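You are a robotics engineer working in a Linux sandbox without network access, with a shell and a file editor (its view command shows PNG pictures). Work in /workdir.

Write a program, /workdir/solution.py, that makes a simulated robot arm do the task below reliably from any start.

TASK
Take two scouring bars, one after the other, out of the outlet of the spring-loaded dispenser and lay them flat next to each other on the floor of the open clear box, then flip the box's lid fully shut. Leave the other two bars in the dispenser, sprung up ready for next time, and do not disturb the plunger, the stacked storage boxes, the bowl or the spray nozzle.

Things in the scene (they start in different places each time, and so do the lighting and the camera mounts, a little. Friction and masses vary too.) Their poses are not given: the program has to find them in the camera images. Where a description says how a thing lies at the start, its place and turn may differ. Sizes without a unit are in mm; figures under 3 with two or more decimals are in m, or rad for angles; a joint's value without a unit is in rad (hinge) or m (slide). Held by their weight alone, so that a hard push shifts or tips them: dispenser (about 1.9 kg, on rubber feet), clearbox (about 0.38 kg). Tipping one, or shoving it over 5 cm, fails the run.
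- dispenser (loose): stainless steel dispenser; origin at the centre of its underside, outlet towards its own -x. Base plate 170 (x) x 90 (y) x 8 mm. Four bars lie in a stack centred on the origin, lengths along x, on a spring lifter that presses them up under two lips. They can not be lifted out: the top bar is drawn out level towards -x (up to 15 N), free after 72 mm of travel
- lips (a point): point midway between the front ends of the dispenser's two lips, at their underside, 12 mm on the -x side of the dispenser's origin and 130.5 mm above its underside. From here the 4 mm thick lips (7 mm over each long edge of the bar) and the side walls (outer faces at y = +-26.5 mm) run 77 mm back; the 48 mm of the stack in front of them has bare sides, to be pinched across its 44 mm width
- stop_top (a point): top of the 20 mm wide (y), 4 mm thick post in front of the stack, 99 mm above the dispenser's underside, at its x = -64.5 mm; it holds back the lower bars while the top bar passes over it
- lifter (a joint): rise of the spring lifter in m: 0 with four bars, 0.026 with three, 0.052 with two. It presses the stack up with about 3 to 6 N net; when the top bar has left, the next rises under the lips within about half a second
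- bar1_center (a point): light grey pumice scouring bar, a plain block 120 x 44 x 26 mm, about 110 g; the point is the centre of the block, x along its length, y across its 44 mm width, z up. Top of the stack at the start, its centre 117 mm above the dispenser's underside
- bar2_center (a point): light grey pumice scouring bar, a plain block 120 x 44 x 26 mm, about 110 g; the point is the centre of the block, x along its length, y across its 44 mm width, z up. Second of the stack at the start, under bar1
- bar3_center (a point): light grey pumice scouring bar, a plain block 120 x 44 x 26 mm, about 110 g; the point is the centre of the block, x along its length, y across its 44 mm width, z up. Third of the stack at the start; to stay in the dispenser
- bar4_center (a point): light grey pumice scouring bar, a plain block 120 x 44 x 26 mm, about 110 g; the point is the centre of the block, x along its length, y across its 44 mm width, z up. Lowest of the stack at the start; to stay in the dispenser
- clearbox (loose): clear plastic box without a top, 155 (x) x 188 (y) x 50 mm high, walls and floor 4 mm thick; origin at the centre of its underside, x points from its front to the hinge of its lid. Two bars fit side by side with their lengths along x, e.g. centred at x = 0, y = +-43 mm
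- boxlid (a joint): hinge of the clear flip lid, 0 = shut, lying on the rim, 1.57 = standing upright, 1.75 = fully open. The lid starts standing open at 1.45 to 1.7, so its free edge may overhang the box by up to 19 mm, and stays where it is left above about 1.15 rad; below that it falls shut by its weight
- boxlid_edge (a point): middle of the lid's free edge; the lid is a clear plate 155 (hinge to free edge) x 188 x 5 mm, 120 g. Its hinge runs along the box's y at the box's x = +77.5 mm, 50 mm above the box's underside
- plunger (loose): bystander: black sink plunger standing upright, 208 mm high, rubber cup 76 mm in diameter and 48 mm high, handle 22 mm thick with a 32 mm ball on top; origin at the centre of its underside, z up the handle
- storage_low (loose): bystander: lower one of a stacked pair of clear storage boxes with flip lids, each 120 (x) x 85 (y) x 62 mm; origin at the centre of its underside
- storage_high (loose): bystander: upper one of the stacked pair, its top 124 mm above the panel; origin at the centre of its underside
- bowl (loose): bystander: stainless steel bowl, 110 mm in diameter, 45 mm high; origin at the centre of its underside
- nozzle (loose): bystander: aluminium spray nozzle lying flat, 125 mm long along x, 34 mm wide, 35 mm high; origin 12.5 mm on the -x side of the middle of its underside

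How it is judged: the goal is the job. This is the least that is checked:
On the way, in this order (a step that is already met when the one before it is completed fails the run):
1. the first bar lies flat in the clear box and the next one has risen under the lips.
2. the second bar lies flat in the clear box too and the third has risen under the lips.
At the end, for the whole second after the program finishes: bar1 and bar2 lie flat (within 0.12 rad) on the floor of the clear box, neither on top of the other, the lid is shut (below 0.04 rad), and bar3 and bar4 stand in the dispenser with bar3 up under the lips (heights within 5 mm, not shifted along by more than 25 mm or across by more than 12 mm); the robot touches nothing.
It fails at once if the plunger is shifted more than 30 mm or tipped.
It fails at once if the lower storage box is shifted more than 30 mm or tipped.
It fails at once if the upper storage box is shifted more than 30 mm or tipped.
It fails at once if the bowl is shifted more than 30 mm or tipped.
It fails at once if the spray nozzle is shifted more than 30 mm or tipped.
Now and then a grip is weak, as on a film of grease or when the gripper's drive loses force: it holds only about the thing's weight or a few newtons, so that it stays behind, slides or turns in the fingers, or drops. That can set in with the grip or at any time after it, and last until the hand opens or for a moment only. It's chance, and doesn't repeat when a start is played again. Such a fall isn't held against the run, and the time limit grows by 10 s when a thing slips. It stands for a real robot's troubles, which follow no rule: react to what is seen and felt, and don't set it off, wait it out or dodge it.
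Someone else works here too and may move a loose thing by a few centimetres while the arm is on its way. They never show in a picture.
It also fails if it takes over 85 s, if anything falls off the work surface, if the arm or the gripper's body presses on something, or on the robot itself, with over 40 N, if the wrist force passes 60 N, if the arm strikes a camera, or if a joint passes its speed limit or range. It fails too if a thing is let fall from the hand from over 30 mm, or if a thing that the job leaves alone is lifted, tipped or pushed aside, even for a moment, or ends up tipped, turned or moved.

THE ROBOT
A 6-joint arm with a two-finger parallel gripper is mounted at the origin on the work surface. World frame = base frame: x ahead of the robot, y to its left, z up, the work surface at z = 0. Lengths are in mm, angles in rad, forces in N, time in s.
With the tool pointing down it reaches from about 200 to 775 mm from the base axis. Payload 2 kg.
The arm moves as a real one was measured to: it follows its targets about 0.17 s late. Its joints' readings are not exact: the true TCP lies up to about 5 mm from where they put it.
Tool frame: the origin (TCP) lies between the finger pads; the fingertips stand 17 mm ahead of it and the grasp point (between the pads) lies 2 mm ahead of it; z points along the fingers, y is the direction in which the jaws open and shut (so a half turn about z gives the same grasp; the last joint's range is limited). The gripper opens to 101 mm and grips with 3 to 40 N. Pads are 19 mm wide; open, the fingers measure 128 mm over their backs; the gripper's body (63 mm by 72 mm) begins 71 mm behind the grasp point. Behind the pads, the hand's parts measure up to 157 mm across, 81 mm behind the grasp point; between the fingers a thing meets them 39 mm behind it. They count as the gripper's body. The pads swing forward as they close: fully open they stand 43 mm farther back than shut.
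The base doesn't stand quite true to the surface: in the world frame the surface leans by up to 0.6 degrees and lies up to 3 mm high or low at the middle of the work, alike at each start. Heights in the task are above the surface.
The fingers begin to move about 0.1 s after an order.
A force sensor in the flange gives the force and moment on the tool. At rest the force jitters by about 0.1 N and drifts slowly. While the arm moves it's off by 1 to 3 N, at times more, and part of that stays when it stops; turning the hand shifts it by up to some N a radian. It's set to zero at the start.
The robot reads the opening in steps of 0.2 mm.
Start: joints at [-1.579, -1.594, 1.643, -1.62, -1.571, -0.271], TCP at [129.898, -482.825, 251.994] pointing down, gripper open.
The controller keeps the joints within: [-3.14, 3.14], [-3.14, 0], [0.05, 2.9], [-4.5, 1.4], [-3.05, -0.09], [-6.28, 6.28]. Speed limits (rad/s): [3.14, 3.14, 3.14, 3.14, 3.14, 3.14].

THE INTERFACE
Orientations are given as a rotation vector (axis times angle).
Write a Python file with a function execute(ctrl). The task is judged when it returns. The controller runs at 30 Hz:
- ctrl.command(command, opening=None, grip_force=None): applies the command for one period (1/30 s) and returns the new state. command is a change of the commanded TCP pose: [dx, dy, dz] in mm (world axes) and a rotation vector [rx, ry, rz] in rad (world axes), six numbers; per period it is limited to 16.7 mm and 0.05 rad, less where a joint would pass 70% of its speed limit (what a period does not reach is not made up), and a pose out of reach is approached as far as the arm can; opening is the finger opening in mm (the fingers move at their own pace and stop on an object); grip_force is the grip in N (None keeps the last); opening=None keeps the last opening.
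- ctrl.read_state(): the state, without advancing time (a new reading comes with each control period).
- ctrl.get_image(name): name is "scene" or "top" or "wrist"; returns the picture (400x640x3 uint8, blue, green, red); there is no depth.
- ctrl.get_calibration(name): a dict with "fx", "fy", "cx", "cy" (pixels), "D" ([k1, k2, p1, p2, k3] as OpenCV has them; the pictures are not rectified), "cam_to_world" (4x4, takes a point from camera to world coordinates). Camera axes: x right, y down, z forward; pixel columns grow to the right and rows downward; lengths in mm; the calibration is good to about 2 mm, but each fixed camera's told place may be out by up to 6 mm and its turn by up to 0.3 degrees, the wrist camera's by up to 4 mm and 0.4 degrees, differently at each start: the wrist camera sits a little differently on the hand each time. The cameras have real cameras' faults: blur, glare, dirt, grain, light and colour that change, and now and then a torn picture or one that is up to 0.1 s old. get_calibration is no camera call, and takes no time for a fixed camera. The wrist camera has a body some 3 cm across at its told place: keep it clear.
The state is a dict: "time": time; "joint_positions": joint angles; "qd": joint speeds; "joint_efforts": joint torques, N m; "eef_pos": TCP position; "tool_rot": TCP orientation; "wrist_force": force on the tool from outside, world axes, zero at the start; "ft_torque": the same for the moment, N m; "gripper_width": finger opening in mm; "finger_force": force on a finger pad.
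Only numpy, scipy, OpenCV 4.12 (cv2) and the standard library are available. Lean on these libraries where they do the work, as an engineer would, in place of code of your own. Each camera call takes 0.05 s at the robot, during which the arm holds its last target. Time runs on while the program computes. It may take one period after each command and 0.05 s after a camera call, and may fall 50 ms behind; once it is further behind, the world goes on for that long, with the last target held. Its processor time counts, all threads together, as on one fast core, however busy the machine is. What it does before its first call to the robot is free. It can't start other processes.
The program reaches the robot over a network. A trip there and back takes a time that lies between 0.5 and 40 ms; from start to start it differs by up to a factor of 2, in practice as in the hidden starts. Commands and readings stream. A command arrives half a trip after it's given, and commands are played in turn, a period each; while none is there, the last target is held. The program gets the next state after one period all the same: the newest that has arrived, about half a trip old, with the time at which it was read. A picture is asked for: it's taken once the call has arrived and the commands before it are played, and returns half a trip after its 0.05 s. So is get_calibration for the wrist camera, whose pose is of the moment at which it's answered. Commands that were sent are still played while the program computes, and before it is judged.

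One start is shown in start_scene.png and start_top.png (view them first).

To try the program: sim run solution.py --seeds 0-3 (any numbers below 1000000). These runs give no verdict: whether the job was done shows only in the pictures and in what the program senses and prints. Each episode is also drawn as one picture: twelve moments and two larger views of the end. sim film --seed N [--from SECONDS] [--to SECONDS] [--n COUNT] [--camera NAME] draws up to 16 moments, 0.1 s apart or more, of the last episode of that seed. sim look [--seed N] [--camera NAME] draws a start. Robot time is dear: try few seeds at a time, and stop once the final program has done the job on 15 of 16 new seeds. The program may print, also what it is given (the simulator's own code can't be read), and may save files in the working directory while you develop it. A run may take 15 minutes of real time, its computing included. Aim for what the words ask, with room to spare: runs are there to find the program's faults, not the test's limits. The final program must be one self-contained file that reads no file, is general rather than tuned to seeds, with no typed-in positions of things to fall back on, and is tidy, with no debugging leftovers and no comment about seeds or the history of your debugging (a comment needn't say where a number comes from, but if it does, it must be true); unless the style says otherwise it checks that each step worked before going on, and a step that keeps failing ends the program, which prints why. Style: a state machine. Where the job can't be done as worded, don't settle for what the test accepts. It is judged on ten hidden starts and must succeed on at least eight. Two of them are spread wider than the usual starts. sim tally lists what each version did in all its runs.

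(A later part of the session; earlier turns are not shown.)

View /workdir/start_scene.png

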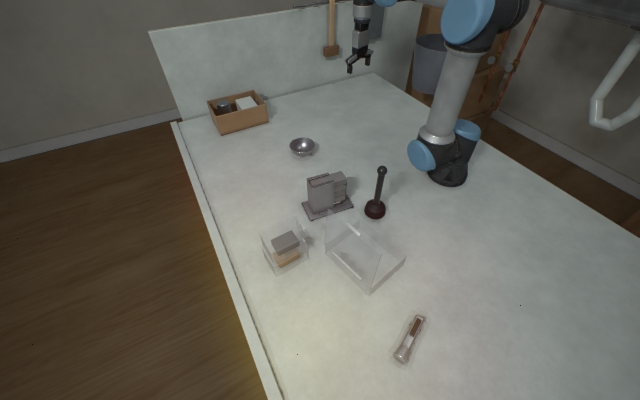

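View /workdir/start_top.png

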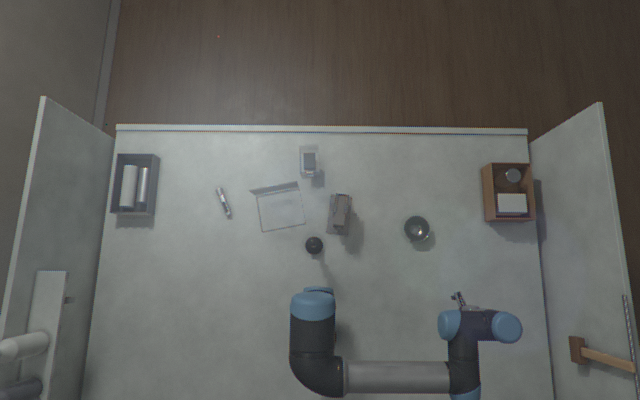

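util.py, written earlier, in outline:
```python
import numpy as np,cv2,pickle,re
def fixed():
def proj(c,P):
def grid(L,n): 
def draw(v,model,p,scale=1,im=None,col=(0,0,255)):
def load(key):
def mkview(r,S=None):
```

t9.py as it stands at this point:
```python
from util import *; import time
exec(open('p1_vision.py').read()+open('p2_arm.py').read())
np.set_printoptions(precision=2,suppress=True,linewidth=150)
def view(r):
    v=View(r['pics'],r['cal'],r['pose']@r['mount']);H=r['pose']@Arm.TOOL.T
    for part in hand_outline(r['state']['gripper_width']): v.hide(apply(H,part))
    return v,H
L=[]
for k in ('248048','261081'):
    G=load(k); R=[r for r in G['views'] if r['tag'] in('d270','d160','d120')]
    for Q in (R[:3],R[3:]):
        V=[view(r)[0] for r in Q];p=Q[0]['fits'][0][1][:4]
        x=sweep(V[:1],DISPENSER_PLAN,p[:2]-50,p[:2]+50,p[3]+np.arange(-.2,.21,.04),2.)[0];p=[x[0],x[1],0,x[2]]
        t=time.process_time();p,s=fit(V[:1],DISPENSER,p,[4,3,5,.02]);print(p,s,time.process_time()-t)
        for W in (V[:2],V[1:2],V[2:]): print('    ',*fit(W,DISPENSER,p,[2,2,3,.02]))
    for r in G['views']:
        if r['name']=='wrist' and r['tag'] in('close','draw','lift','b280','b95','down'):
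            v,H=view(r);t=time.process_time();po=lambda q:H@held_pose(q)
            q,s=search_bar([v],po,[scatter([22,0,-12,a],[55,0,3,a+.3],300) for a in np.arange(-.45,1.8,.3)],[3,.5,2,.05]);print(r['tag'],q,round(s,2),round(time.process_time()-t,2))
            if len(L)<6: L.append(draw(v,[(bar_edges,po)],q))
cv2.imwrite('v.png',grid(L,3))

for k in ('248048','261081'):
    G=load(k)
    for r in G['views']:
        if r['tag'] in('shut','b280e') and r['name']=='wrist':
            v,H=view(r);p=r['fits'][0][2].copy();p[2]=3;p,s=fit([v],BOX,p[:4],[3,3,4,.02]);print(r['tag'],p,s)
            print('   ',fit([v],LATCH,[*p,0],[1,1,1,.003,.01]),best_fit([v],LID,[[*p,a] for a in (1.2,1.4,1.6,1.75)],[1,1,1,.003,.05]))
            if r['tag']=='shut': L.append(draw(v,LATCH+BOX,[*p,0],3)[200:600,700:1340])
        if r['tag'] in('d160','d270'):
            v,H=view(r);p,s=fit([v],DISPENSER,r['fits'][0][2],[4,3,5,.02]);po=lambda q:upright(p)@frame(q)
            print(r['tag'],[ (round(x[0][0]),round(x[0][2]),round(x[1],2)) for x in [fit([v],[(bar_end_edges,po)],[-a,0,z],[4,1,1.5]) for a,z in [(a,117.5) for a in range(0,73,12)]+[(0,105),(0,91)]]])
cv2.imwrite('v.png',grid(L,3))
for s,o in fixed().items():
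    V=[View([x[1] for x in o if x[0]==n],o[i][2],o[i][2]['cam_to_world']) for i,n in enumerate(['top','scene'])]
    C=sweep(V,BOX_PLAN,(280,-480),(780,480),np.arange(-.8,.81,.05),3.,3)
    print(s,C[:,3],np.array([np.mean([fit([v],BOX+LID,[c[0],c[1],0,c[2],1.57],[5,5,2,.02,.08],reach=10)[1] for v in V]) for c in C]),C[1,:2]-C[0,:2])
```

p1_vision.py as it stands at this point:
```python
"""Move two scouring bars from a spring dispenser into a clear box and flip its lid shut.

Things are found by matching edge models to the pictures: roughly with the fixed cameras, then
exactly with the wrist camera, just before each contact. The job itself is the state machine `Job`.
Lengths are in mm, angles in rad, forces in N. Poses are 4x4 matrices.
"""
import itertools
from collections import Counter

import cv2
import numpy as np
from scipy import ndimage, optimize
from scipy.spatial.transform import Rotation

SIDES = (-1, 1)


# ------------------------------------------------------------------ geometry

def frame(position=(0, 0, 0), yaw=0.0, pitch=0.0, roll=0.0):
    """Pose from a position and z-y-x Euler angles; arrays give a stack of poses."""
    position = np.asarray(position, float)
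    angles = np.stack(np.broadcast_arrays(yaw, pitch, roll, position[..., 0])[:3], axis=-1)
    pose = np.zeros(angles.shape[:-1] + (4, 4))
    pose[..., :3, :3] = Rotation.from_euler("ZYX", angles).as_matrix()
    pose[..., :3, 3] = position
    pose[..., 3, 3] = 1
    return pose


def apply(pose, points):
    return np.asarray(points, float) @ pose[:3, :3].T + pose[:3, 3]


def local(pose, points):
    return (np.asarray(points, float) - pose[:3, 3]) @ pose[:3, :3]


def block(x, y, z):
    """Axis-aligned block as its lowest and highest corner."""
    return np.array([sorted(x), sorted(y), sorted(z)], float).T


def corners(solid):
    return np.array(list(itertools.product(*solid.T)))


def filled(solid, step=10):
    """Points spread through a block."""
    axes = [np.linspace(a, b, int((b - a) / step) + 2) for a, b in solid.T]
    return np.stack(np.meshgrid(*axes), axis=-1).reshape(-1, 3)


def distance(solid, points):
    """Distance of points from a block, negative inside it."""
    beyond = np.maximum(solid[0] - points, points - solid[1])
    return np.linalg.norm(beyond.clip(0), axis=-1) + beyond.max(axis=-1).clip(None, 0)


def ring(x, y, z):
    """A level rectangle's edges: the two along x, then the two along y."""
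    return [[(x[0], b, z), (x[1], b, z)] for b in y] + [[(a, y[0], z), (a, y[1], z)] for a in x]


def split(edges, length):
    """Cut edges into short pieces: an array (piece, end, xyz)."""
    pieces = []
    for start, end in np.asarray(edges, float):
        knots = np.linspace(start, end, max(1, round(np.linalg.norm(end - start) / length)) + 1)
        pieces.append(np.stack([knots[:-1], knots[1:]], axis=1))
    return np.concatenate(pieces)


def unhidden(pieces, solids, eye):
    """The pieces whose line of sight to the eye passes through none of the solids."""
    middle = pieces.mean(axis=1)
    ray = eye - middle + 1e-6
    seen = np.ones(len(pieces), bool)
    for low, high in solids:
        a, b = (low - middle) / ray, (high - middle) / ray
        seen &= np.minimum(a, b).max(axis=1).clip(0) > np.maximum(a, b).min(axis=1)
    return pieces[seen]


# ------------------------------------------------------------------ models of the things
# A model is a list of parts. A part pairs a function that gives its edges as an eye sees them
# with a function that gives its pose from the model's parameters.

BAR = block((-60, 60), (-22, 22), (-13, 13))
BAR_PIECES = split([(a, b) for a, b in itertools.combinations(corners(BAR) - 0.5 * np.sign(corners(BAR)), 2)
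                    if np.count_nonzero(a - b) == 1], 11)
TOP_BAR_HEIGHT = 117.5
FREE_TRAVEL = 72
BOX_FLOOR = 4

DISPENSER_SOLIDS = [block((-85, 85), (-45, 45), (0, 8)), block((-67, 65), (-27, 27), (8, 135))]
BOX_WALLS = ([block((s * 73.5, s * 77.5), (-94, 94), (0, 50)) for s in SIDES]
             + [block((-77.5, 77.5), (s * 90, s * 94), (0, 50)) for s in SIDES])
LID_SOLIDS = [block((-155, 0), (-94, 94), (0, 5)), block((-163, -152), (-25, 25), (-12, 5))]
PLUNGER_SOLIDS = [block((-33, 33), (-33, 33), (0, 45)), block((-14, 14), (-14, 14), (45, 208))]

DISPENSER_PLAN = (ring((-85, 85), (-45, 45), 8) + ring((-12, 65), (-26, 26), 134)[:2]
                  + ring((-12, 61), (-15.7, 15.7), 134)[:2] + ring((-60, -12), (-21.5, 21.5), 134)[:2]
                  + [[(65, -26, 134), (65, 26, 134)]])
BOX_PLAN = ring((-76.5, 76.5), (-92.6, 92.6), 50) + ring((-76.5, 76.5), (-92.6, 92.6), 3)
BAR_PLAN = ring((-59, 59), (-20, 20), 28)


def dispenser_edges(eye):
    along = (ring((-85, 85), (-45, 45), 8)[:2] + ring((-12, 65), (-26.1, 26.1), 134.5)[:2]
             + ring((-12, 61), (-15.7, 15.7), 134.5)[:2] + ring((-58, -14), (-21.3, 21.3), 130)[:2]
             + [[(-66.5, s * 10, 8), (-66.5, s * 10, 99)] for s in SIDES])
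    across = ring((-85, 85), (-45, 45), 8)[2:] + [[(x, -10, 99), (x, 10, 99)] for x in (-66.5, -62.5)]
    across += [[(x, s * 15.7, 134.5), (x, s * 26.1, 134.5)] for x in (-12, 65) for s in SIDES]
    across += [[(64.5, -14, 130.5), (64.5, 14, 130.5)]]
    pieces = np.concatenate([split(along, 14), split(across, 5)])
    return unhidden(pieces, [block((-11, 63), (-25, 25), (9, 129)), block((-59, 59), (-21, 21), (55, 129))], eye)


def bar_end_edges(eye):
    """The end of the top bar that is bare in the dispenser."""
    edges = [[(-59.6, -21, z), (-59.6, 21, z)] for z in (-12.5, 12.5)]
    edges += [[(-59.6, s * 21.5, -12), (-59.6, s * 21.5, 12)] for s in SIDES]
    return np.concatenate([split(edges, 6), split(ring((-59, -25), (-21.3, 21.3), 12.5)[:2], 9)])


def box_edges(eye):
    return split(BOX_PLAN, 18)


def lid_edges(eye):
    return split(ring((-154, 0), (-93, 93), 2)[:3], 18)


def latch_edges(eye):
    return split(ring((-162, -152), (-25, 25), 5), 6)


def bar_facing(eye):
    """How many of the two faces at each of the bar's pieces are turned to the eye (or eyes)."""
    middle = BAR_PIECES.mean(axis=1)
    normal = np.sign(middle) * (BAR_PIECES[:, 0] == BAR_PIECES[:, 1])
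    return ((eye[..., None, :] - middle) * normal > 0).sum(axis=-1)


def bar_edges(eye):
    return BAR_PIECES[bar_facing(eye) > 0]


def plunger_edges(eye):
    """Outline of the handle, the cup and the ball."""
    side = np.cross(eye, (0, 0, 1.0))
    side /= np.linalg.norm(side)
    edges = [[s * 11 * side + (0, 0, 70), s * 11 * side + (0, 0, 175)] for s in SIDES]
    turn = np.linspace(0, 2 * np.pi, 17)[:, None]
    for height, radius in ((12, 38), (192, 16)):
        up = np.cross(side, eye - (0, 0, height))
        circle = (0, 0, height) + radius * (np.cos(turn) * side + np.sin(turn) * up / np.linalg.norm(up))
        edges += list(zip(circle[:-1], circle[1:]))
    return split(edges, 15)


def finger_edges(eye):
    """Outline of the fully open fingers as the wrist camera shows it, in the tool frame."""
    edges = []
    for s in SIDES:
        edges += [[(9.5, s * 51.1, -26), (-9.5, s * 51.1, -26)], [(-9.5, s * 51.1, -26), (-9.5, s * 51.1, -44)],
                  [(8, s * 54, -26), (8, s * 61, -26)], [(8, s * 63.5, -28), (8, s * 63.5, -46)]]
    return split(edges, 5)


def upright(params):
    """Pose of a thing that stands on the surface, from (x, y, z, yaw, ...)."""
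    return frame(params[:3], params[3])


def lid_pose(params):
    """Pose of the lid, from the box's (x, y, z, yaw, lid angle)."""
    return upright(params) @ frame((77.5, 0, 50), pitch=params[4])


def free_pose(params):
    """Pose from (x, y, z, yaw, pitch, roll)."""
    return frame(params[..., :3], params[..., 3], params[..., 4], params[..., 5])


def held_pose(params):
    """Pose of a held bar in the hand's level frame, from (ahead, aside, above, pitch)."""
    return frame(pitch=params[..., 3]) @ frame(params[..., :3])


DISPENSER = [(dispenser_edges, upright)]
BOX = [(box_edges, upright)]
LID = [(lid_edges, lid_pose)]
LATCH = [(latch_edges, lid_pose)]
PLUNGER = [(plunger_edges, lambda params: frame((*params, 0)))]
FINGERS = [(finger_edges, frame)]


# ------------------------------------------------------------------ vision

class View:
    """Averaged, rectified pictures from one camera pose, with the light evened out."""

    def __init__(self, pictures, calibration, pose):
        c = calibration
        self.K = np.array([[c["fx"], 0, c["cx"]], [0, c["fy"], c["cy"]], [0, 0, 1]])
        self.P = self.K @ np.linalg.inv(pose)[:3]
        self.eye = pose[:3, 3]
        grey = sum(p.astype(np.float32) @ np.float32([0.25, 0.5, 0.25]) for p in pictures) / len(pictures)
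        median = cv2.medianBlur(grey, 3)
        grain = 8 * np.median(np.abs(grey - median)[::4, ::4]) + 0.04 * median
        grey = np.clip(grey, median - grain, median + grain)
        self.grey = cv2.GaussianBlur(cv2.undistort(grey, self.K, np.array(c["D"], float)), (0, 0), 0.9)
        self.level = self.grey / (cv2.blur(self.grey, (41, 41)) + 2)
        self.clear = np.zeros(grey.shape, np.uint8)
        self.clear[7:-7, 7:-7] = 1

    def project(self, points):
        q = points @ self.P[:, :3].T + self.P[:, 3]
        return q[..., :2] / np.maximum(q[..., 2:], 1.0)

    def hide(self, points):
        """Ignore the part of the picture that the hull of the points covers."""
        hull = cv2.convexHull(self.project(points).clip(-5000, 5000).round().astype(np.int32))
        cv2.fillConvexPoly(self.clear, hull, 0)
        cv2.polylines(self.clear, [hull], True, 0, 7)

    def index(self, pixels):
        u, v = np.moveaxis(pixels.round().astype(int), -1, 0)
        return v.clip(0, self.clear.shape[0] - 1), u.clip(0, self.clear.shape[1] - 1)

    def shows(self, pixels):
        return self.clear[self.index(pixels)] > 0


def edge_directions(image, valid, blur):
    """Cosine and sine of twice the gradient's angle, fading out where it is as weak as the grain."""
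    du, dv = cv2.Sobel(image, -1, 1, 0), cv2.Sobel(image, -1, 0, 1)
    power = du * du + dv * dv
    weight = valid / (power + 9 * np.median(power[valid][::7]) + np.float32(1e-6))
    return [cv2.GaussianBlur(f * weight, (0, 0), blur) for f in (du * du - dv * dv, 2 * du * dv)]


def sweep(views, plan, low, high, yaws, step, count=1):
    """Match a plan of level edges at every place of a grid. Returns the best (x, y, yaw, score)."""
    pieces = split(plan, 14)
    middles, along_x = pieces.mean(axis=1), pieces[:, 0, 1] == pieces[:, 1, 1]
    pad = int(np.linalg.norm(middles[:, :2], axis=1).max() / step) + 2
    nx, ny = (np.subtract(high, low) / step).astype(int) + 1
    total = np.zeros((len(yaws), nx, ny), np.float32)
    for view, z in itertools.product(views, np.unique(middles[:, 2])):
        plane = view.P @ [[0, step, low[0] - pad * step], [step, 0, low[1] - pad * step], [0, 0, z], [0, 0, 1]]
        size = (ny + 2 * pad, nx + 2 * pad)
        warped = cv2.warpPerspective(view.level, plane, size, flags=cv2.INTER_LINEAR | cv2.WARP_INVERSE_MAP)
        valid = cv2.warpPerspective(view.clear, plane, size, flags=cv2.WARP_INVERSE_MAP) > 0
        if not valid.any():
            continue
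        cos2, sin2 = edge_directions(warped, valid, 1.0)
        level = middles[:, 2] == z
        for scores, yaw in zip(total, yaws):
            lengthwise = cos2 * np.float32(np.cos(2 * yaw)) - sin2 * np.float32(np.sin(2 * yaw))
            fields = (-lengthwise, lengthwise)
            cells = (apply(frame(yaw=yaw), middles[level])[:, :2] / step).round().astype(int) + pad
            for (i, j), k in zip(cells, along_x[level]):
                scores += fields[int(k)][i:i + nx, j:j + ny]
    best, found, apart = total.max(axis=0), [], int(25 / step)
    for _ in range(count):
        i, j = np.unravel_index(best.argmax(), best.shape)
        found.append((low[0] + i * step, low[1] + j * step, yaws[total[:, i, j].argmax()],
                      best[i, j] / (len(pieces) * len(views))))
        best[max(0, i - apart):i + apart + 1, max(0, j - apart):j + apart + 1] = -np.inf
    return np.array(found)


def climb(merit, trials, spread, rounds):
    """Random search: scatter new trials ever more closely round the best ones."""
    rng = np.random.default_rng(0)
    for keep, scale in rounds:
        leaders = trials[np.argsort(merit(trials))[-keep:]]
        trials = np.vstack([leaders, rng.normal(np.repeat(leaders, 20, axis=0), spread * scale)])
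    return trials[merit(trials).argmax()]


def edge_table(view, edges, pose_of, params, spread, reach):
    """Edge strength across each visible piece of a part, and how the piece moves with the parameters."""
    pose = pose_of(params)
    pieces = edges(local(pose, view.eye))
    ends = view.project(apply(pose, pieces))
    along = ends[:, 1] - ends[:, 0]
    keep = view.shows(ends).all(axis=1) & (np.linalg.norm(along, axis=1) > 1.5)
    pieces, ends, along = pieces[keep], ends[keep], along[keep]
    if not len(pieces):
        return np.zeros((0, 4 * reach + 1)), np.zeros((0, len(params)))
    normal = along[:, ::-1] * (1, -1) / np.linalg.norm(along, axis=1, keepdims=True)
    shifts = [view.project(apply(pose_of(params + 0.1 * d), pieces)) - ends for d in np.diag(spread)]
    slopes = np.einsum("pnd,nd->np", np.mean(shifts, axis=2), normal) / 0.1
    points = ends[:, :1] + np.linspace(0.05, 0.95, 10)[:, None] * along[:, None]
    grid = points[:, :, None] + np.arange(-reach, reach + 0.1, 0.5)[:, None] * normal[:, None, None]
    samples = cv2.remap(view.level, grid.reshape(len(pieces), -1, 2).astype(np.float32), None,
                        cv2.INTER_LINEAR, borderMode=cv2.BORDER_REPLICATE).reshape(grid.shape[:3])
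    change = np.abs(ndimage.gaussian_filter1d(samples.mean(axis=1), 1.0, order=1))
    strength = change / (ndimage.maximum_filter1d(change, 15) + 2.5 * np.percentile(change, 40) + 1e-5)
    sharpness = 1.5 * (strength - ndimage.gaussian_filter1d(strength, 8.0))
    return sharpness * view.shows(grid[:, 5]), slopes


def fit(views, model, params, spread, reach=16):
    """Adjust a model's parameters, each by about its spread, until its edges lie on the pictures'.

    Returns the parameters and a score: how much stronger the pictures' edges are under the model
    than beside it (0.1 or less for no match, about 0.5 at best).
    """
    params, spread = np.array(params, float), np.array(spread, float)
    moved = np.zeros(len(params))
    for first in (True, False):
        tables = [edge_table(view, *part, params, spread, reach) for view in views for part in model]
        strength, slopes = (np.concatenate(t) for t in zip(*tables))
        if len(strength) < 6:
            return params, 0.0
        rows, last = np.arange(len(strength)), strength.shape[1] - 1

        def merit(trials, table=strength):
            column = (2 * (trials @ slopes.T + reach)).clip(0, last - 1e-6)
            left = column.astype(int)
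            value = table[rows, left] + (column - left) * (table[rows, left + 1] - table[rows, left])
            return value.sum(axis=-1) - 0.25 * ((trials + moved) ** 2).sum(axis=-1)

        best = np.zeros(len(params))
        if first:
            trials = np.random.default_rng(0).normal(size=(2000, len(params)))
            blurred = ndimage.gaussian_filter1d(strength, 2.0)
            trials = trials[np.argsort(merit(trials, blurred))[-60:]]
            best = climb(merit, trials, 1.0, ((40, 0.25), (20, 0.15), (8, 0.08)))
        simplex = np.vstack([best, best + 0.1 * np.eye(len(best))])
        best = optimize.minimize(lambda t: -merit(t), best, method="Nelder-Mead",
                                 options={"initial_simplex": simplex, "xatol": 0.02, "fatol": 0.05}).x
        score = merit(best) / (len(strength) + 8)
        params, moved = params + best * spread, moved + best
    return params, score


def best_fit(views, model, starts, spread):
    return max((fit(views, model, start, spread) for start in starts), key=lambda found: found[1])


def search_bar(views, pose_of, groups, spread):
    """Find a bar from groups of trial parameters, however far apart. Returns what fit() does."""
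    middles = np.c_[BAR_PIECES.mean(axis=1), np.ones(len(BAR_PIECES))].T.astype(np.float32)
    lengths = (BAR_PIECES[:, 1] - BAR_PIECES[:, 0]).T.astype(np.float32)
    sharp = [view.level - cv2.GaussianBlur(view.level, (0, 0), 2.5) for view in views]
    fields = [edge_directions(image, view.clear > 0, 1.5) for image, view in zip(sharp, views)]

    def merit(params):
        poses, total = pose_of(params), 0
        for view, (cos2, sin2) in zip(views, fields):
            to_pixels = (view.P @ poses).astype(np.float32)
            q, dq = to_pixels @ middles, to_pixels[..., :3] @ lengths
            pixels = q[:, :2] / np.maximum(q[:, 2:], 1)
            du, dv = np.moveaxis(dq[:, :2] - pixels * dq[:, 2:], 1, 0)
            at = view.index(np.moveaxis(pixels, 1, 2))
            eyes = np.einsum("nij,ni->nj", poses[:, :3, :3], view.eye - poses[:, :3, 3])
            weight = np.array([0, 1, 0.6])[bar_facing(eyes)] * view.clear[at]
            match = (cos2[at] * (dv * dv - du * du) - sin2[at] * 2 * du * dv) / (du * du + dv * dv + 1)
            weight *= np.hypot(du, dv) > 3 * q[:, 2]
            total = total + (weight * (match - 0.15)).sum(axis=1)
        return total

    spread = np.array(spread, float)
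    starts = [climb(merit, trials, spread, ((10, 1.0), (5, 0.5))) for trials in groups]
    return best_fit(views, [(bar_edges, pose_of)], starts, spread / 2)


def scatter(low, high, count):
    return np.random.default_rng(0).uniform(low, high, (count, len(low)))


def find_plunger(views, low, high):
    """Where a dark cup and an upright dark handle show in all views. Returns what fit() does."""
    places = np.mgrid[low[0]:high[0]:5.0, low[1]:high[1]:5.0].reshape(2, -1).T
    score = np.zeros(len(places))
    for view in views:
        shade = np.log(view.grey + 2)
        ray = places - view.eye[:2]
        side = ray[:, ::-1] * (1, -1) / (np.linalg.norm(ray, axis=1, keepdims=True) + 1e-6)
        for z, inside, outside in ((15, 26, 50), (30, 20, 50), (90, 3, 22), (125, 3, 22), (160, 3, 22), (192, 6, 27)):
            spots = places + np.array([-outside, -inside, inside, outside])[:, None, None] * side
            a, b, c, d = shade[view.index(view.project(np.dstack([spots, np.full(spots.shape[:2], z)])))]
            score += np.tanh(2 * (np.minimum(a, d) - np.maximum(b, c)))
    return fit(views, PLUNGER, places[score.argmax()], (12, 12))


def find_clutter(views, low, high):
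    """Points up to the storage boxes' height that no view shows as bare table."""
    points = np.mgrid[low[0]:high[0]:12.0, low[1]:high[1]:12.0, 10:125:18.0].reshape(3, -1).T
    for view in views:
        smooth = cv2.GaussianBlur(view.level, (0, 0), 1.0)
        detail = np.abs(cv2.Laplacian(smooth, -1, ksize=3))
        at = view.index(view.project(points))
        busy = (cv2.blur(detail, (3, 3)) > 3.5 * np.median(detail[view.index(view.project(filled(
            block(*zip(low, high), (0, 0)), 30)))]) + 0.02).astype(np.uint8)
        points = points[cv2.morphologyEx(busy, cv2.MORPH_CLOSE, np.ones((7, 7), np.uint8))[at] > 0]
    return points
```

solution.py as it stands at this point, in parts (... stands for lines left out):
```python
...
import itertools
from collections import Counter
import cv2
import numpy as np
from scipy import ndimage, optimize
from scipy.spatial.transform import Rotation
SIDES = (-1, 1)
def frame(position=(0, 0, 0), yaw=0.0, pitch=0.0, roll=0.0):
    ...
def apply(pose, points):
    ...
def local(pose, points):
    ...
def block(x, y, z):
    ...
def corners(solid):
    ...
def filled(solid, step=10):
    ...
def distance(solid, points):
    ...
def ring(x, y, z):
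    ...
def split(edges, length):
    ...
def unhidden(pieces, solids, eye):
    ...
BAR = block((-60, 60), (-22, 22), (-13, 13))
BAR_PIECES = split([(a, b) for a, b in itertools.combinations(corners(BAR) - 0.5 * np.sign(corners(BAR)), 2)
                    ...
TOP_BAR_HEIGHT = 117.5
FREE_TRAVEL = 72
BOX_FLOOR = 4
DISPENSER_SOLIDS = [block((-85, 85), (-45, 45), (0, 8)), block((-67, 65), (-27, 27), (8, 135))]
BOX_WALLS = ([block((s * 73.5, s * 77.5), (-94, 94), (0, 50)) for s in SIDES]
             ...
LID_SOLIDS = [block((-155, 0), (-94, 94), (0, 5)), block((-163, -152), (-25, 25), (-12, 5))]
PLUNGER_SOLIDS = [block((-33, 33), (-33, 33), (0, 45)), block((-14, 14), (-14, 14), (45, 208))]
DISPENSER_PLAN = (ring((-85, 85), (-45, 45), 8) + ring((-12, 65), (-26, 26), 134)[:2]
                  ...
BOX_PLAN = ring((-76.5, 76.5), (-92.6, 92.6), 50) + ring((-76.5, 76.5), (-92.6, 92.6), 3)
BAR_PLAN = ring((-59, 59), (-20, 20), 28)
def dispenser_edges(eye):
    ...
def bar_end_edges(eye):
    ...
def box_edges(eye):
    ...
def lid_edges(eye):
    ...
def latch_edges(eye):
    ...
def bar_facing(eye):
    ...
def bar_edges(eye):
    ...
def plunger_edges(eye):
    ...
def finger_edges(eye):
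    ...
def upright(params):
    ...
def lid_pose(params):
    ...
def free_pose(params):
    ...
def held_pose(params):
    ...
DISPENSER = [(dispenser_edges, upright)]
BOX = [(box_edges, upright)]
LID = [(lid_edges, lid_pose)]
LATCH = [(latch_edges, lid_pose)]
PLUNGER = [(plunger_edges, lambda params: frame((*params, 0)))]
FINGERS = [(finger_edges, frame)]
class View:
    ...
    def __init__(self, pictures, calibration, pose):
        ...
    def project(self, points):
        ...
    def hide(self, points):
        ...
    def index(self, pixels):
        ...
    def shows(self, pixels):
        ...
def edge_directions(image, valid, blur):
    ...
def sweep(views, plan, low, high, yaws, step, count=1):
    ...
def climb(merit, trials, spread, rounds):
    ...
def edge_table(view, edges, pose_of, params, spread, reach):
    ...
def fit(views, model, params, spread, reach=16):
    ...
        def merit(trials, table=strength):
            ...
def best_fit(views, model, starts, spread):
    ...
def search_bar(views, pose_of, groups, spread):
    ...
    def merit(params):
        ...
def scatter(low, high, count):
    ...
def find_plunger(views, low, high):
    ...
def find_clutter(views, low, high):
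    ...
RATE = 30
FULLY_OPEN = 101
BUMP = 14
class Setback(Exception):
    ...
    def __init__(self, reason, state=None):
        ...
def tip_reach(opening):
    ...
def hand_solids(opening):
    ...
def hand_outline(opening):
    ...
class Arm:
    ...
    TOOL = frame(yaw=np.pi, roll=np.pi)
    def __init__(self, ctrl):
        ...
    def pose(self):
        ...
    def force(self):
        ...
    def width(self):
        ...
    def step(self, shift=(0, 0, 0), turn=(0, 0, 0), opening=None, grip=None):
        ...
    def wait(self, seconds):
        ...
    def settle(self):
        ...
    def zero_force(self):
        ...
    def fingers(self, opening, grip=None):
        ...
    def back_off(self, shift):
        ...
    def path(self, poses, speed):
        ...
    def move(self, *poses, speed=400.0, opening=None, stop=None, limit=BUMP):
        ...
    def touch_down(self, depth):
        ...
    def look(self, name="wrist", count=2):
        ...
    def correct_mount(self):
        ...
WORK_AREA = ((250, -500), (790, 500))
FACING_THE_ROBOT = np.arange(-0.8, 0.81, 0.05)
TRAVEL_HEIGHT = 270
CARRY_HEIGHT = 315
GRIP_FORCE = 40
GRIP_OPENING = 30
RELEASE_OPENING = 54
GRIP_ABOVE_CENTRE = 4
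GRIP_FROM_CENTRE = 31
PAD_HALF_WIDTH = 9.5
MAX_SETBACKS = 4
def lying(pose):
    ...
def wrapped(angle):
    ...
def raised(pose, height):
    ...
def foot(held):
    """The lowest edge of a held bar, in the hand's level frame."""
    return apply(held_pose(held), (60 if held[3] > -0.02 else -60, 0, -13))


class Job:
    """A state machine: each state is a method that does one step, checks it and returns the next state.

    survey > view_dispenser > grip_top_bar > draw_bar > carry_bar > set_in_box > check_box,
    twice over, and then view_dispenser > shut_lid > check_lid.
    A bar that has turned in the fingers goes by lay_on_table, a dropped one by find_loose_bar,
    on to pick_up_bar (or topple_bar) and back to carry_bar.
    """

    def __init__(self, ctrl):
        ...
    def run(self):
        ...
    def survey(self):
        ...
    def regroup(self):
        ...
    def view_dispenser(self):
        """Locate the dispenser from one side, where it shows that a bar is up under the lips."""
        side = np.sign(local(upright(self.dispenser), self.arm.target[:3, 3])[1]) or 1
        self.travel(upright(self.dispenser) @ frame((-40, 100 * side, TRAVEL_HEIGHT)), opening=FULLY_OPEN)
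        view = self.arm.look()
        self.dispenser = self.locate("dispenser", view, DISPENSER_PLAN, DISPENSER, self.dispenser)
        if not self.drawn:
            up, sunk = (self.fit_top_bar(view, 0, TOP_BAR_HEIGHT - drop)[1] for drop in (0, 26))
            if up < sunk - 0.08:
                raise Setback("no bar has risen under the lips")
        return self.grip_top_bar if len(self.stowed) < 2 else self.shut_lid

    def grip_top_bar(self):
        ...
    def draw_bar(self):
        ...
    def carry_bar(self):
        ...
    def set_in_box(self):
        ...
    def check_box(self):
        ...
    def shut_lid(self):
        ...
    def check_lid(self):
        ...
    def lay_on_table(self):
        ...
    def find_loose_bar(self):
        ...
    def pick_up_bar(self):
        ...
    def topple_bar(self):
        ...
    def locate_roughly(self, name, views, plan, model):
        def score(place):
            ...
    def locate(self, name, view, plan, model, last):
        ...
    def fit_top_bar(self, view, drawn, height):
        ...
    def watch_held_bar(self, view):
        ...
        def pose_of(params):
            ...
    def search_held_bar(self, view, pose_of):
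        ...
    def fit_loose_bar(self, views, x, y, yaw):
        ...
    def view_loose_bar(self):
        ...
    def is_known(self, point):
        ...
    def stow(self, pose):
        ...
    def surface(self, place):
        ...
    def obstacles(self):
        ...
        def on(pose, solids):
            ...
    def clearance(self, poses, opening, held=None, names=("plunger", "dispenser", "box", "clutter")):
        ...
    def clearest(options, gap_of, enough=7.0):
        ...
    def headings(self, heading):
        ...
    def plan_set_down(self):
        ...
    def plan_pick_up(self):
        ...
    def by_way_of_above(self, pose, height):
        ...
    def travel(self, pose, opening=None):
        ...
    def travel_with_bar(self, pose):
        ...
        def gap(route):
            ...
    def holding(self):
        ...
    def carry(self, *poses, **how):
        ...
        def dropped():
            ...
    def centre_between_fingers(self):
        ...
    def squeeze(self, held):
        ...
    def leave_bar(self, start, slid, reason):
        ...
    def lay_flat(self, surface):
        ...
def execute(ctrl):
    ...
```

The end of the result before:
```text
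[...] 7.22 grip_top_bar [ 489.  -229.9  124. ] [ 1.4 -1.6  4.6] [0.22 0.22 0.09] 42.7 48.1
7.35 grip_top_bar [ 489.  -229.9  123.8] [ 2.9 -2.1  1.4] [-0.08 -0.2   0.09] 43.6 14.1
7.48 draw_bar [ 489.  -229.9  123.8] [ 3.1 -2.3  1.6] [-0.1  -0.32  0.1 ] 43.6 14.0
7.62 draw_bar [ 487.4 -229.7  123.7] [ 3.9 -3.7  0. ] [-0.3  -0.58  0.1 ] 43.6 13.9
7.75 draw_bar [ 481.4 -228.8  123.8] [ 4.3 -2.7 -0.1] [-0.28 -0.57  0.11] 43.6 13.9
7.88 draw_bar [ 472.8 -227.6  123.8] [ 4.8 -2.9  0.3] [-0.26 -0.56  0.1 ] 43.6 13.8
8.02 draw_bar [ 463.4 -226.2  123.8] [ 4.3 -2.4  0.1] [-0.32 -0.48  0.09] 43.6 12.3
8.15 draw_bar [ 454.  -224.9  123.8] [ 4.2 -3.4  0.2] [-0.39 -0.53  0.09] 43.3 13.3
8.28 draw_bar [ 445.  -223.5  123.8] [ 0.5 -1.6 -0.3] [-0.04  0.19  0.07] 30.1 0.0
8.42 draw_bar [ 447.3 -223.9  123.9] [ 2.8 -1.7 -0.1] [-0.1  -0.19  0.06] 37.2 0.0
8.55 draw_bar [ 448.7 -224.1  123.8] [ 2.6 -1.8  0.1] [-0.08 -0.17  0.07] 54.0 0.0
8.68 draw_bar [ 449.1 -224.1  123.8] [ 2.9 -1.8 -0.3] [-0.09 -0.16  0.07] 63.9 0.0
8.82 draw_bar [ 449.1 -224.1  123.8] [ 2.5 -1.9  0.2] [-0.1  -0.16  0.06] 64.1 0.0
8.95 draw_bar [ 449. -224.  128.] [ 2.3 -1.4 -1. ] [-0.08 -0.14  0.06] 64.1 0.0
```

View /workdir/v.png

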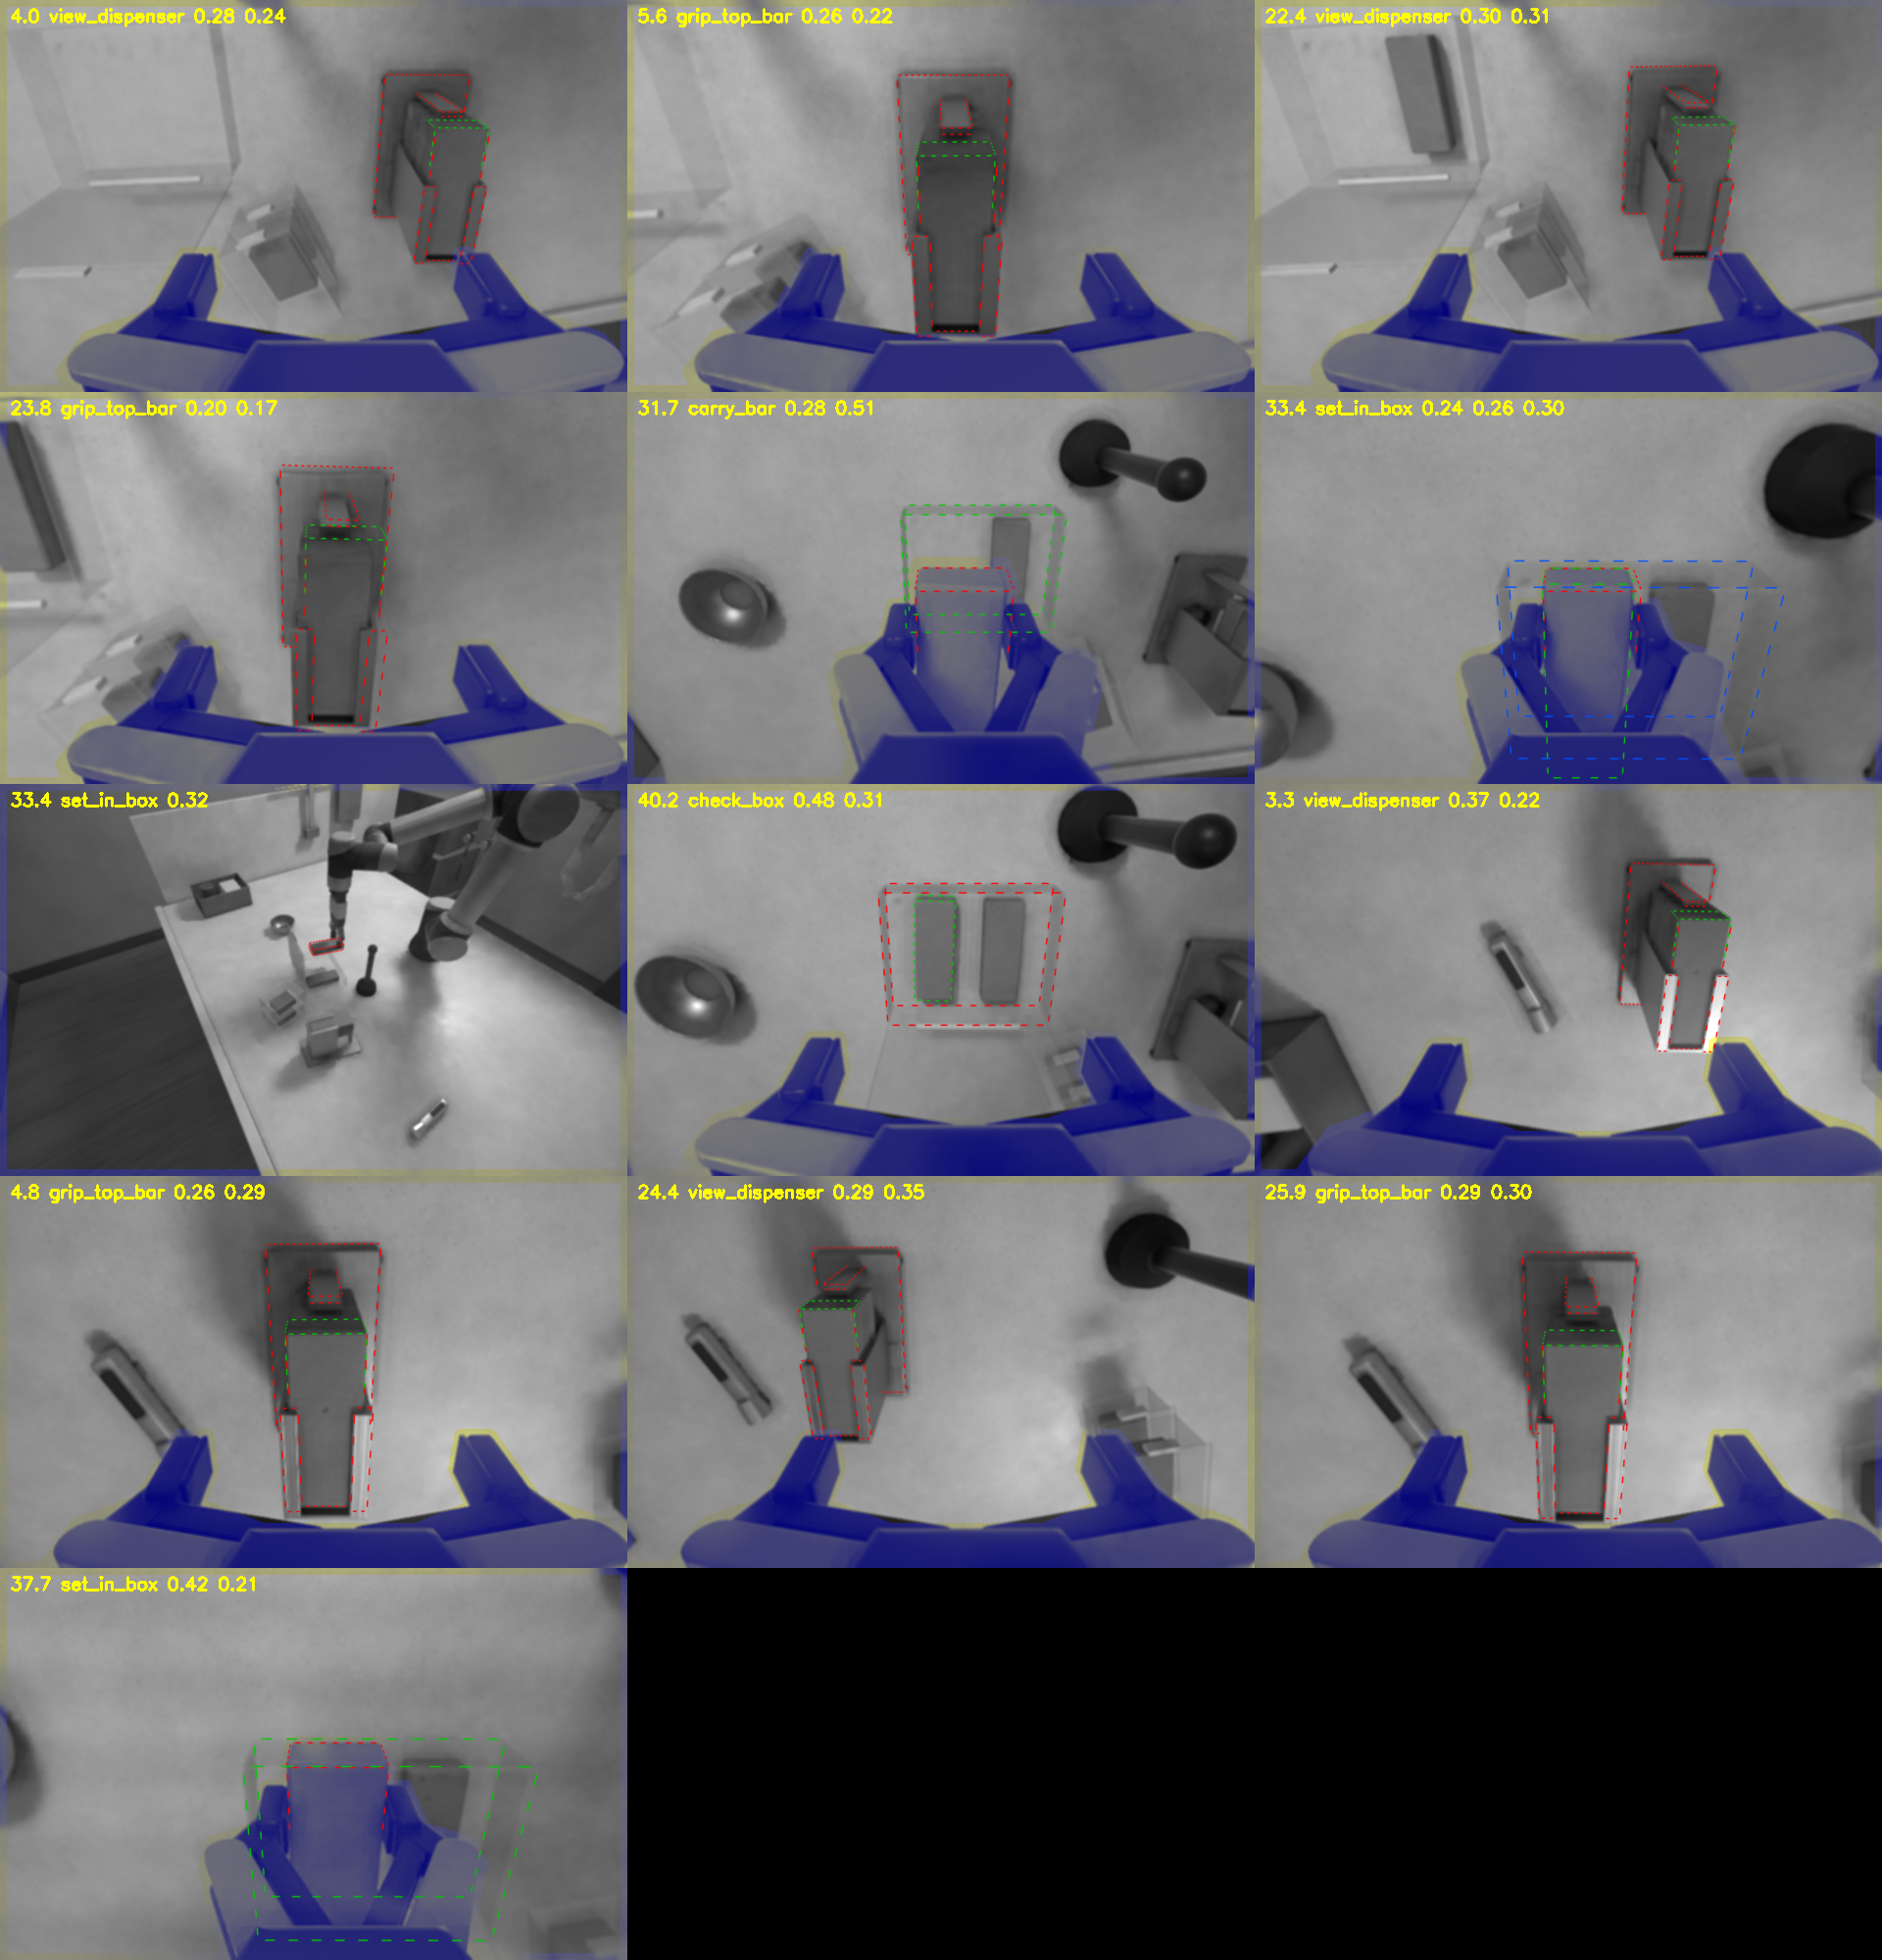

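```bash
cd /workdir; cat > t10.py <<'E'
from util import *; import time,glob,sys
from multiprocessing import Pool
exec(open('p1_vision.py').read())
np.set_printoptions(precision=1,suppress=True,linewidth=170)
cv2.setNumThreads(1)
def mk(plate=14,platex=5,extra=False,cross=5,gap=False):
    def de(eye):
        along = (ring((-12, 65), (-26.1, 26.1), 134.5)[:2] + ring((-12, 61), (-15.7, 15.7), 134.5)[:2] + ring((-58, -14), (-21.3, 21.3), 130)[:2]
             + [[(-66.5, s * 10, 8), (-66.5, s * 10, 99)] for s in SIDES])
        across = [[(x, -10, 99), (x, 10, 99)] for x in (-66.5, -62.5)]
        across += [[(x, s * 15.7, 134.5), (x, s * 26.1, 134.5)] for x in (-12, 65) for s in SIDES]
        across += [[(64.5, -14, 130.5), (64.5, 14, 130.5)]]
        if gap: across+=[[(59.5, -14, 130), (59.5, 14, 130)],[(-59.6, -21, 130), (-59.6, 21, 130)]]
        if extra: along+=[[(x,s*26.3,12),(x,s*26.3,130)] for x in(-12,65) for s in SIDES]+[[(-59.6,s*21.6,55),(-59.6,s*21.6,128)] for s in SIDES]
        R=ring((-85, 85), (-45, 45), 8)
        pieces = np.concatenate([split(along, 14), split(across, cross),split(R[:2],plate),split(R[2:],platex)])
        return unhidden(pieces, [block((-11, 64), (-25.5, 25.5), (9, 129)), block((-59, 59), (-21, 21), (55, 129))], eye)
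    return [(de,upright)]
VAR={'base':mk(),'plate':mk(24,15),'extra':mk(24,15,True),'gap':mk(24,15,True,5,True),'gap4':mk(24,15,True,3.5,True),'gapnoex':mk(24,15,False,4,True)}
def job(f):
    G=load(f);R=[r for r in G['views'] if r['tag'] in('view_dispenser','grip_top_bar') and r['name']=='wrist']
    if len(R)<2: return
    V=[mkview(r) for r in R];P=[max([x for x in r['fits'] if x[0][0][0]=='dispenser_edges'],key=lambda x:x[3])[2] for r in R]
    T,s=best_fit(V,VAR['gap'],P,(3,3,3,.02));out={}
    starts=[T+d for d in ([0,0,0,0],[-6,0,8,0],[6,0,-8,0],[-6,2,0,0],[6,-2,0,0],[0,0,8,.02],[0,0,-8,-.02])]
    for n,m in VAR.items():
        o=[]
        for W in [[v] for v in V]+[[V[i-1],V[i]] for i in range(1,len(V)) if R[i]['tag']=='grip_top_bar' and R[i-1]['tag']!='grip_top_bar']:
            F=[fit(W,m,p,(3,3,3,.02)) for p in starts];e=np.array([x[0]-T for x in F]);sc=np.array([x[1] for x in F]);bad=np.abs(e[:,:3]).max(1)>4.5
            o.append([len(W),*e[sc.argmax()],sc.max(),(sc[~bad].max() if (~bad).any() else 0)-(sc[bad].max() if bad.any() else 0.1)])
        out[n]=np.array(o)
    return f,T,out
if __name__=='__main__':
    res=[r for r in Pool(4).map(job,[f for f in glob.glob('d/run/*') if int(f[-9:-4])>18000]) if r]
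    for f,T,o in res: print(f,T)
    for n in VAR:
        A=np.vstack([o[n] for f,T,o in res])
        for k in (1,2):
            B=A[A[:,0]==k];print(n,k,'rms',np.sqrt((B[:,1:5]**2).mean(0))*[1,1,1,100],'max',np.abs(B[:,1:5]).max(0)*[1,1,1,100],'minscore %.2f margin mean %.3f'%(B[:,5].min(),B[:,6].mean()),np.sort(B[:,6])[:5]*100)
E
OMP_NUM_THREADS=1 OPENBLAS_NUM_THREADS=1 python3 t10.py
```

```text
d/run/233341_19333.pkl [ 449.2 -281.    -2.2   -0.2]
d/run/248048_18907.pkl [597.5 232.8   4.   -0.3]
d/run/246523_19475.pkl [ 520.4 -234.    -0.8   -0.1]
d/run/236600_19068.pkl [ 576.  -132.8    1.5    0.3]
d/run/261081_18902.pkl [ 508.2 -296.2   -2.     0. ]
d/run/237668_19323.pkl [596.  169.2   2.6  -0.3]
d/run/273697_19331.pkl [479.1 223.4   3.   -0.1]
d/run/254033_18911.pkl [465.  124.    1.3  -0.3]
base 1 rms [2.6 2.  5.4 0.9] max [ 6.2  5.3 12.3  2.1] minscore 0.26 margin mean 0.014 [-35.5 -34.4  -6.8  -6.1  -6.1]
base 2 rms [1.9 0.4 0.9 0.6] max [5.9 0.8 1.9 1.3] minscore 0.23 margin mean 0.082 [-2.4  0.1  2.5  2.8  4.7]
plate 1 rms [1.8 1.4 3.8 0.7] max [ 5.9  4.6 11.7  2.1] minscore 0.25 margin mean 0.069 [-33.4  -3.9  -3.4  -3.   -1.9]
plate 2 rms [1.8 0.3 1.2 0.5] max [5.8 0.9 2.4 1.1] minscore 0.25 margin mean 0.136 [-2.5  3.1  5.9  9.  15.1]
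extra 1 rms [1.2 0.8 2.9 0.6] max [5.1 1.9 8.5 1.8] minscore 0.26 margin mean 0.115 [-6.8 -5.2 -0.5 -0.4  0.1]
extra 2 rms [1.1 0.4 1.1 0.3] max [2.8 1.  2.5 0.8] minscore 0.24 margin mean 0.179 [ 6.2 13.6 16.4 16.8 17.1]
gap 1 rms [1.  0.7 2.4 0.7] max [2.7 1.6 9.  1.8] minscore 0.26 margin mean 0.158 [-1.7 -1.5  0.1  1.3  4. ]
gap 2 rms [0.8 0.2 0.5 0.3] max [2.6 0.4 1.8 0.8] minscore 0.23 margin mean 0.184 [12.5 13.3 15.4 16.4 16.6]
gap4 1 rms [1.  0.6 1.8 0.6] max [2.4 1.7 5.9 1.6] minscore 0.26 margin mean 0.164 [-1.8  0.2  0.3  1.6  4.4]
gap4 2 rms [0.8 0.2 0.6 0.2] max [2.6 0.4 2.  0.6] minscore 0.21 margin mean 0.182 [11.4 12.9 15.6 16.4 17.1]
gapnoex 1 rms [1.1 0.8 1.8 0.6] max [2.7 1.9 4.  1.5] minscore 0.26 margin mean 0.145 [0.2 0.6 0.6 0.7 1.5]
gapnoex 2 rms [0.6 0.2 1.  0.3] max [1.7 0.4 2.1 0.8] minscore 0.23 margin mean 0.180 [ 8.3 12.6 14.1 16.3 16.6]
```

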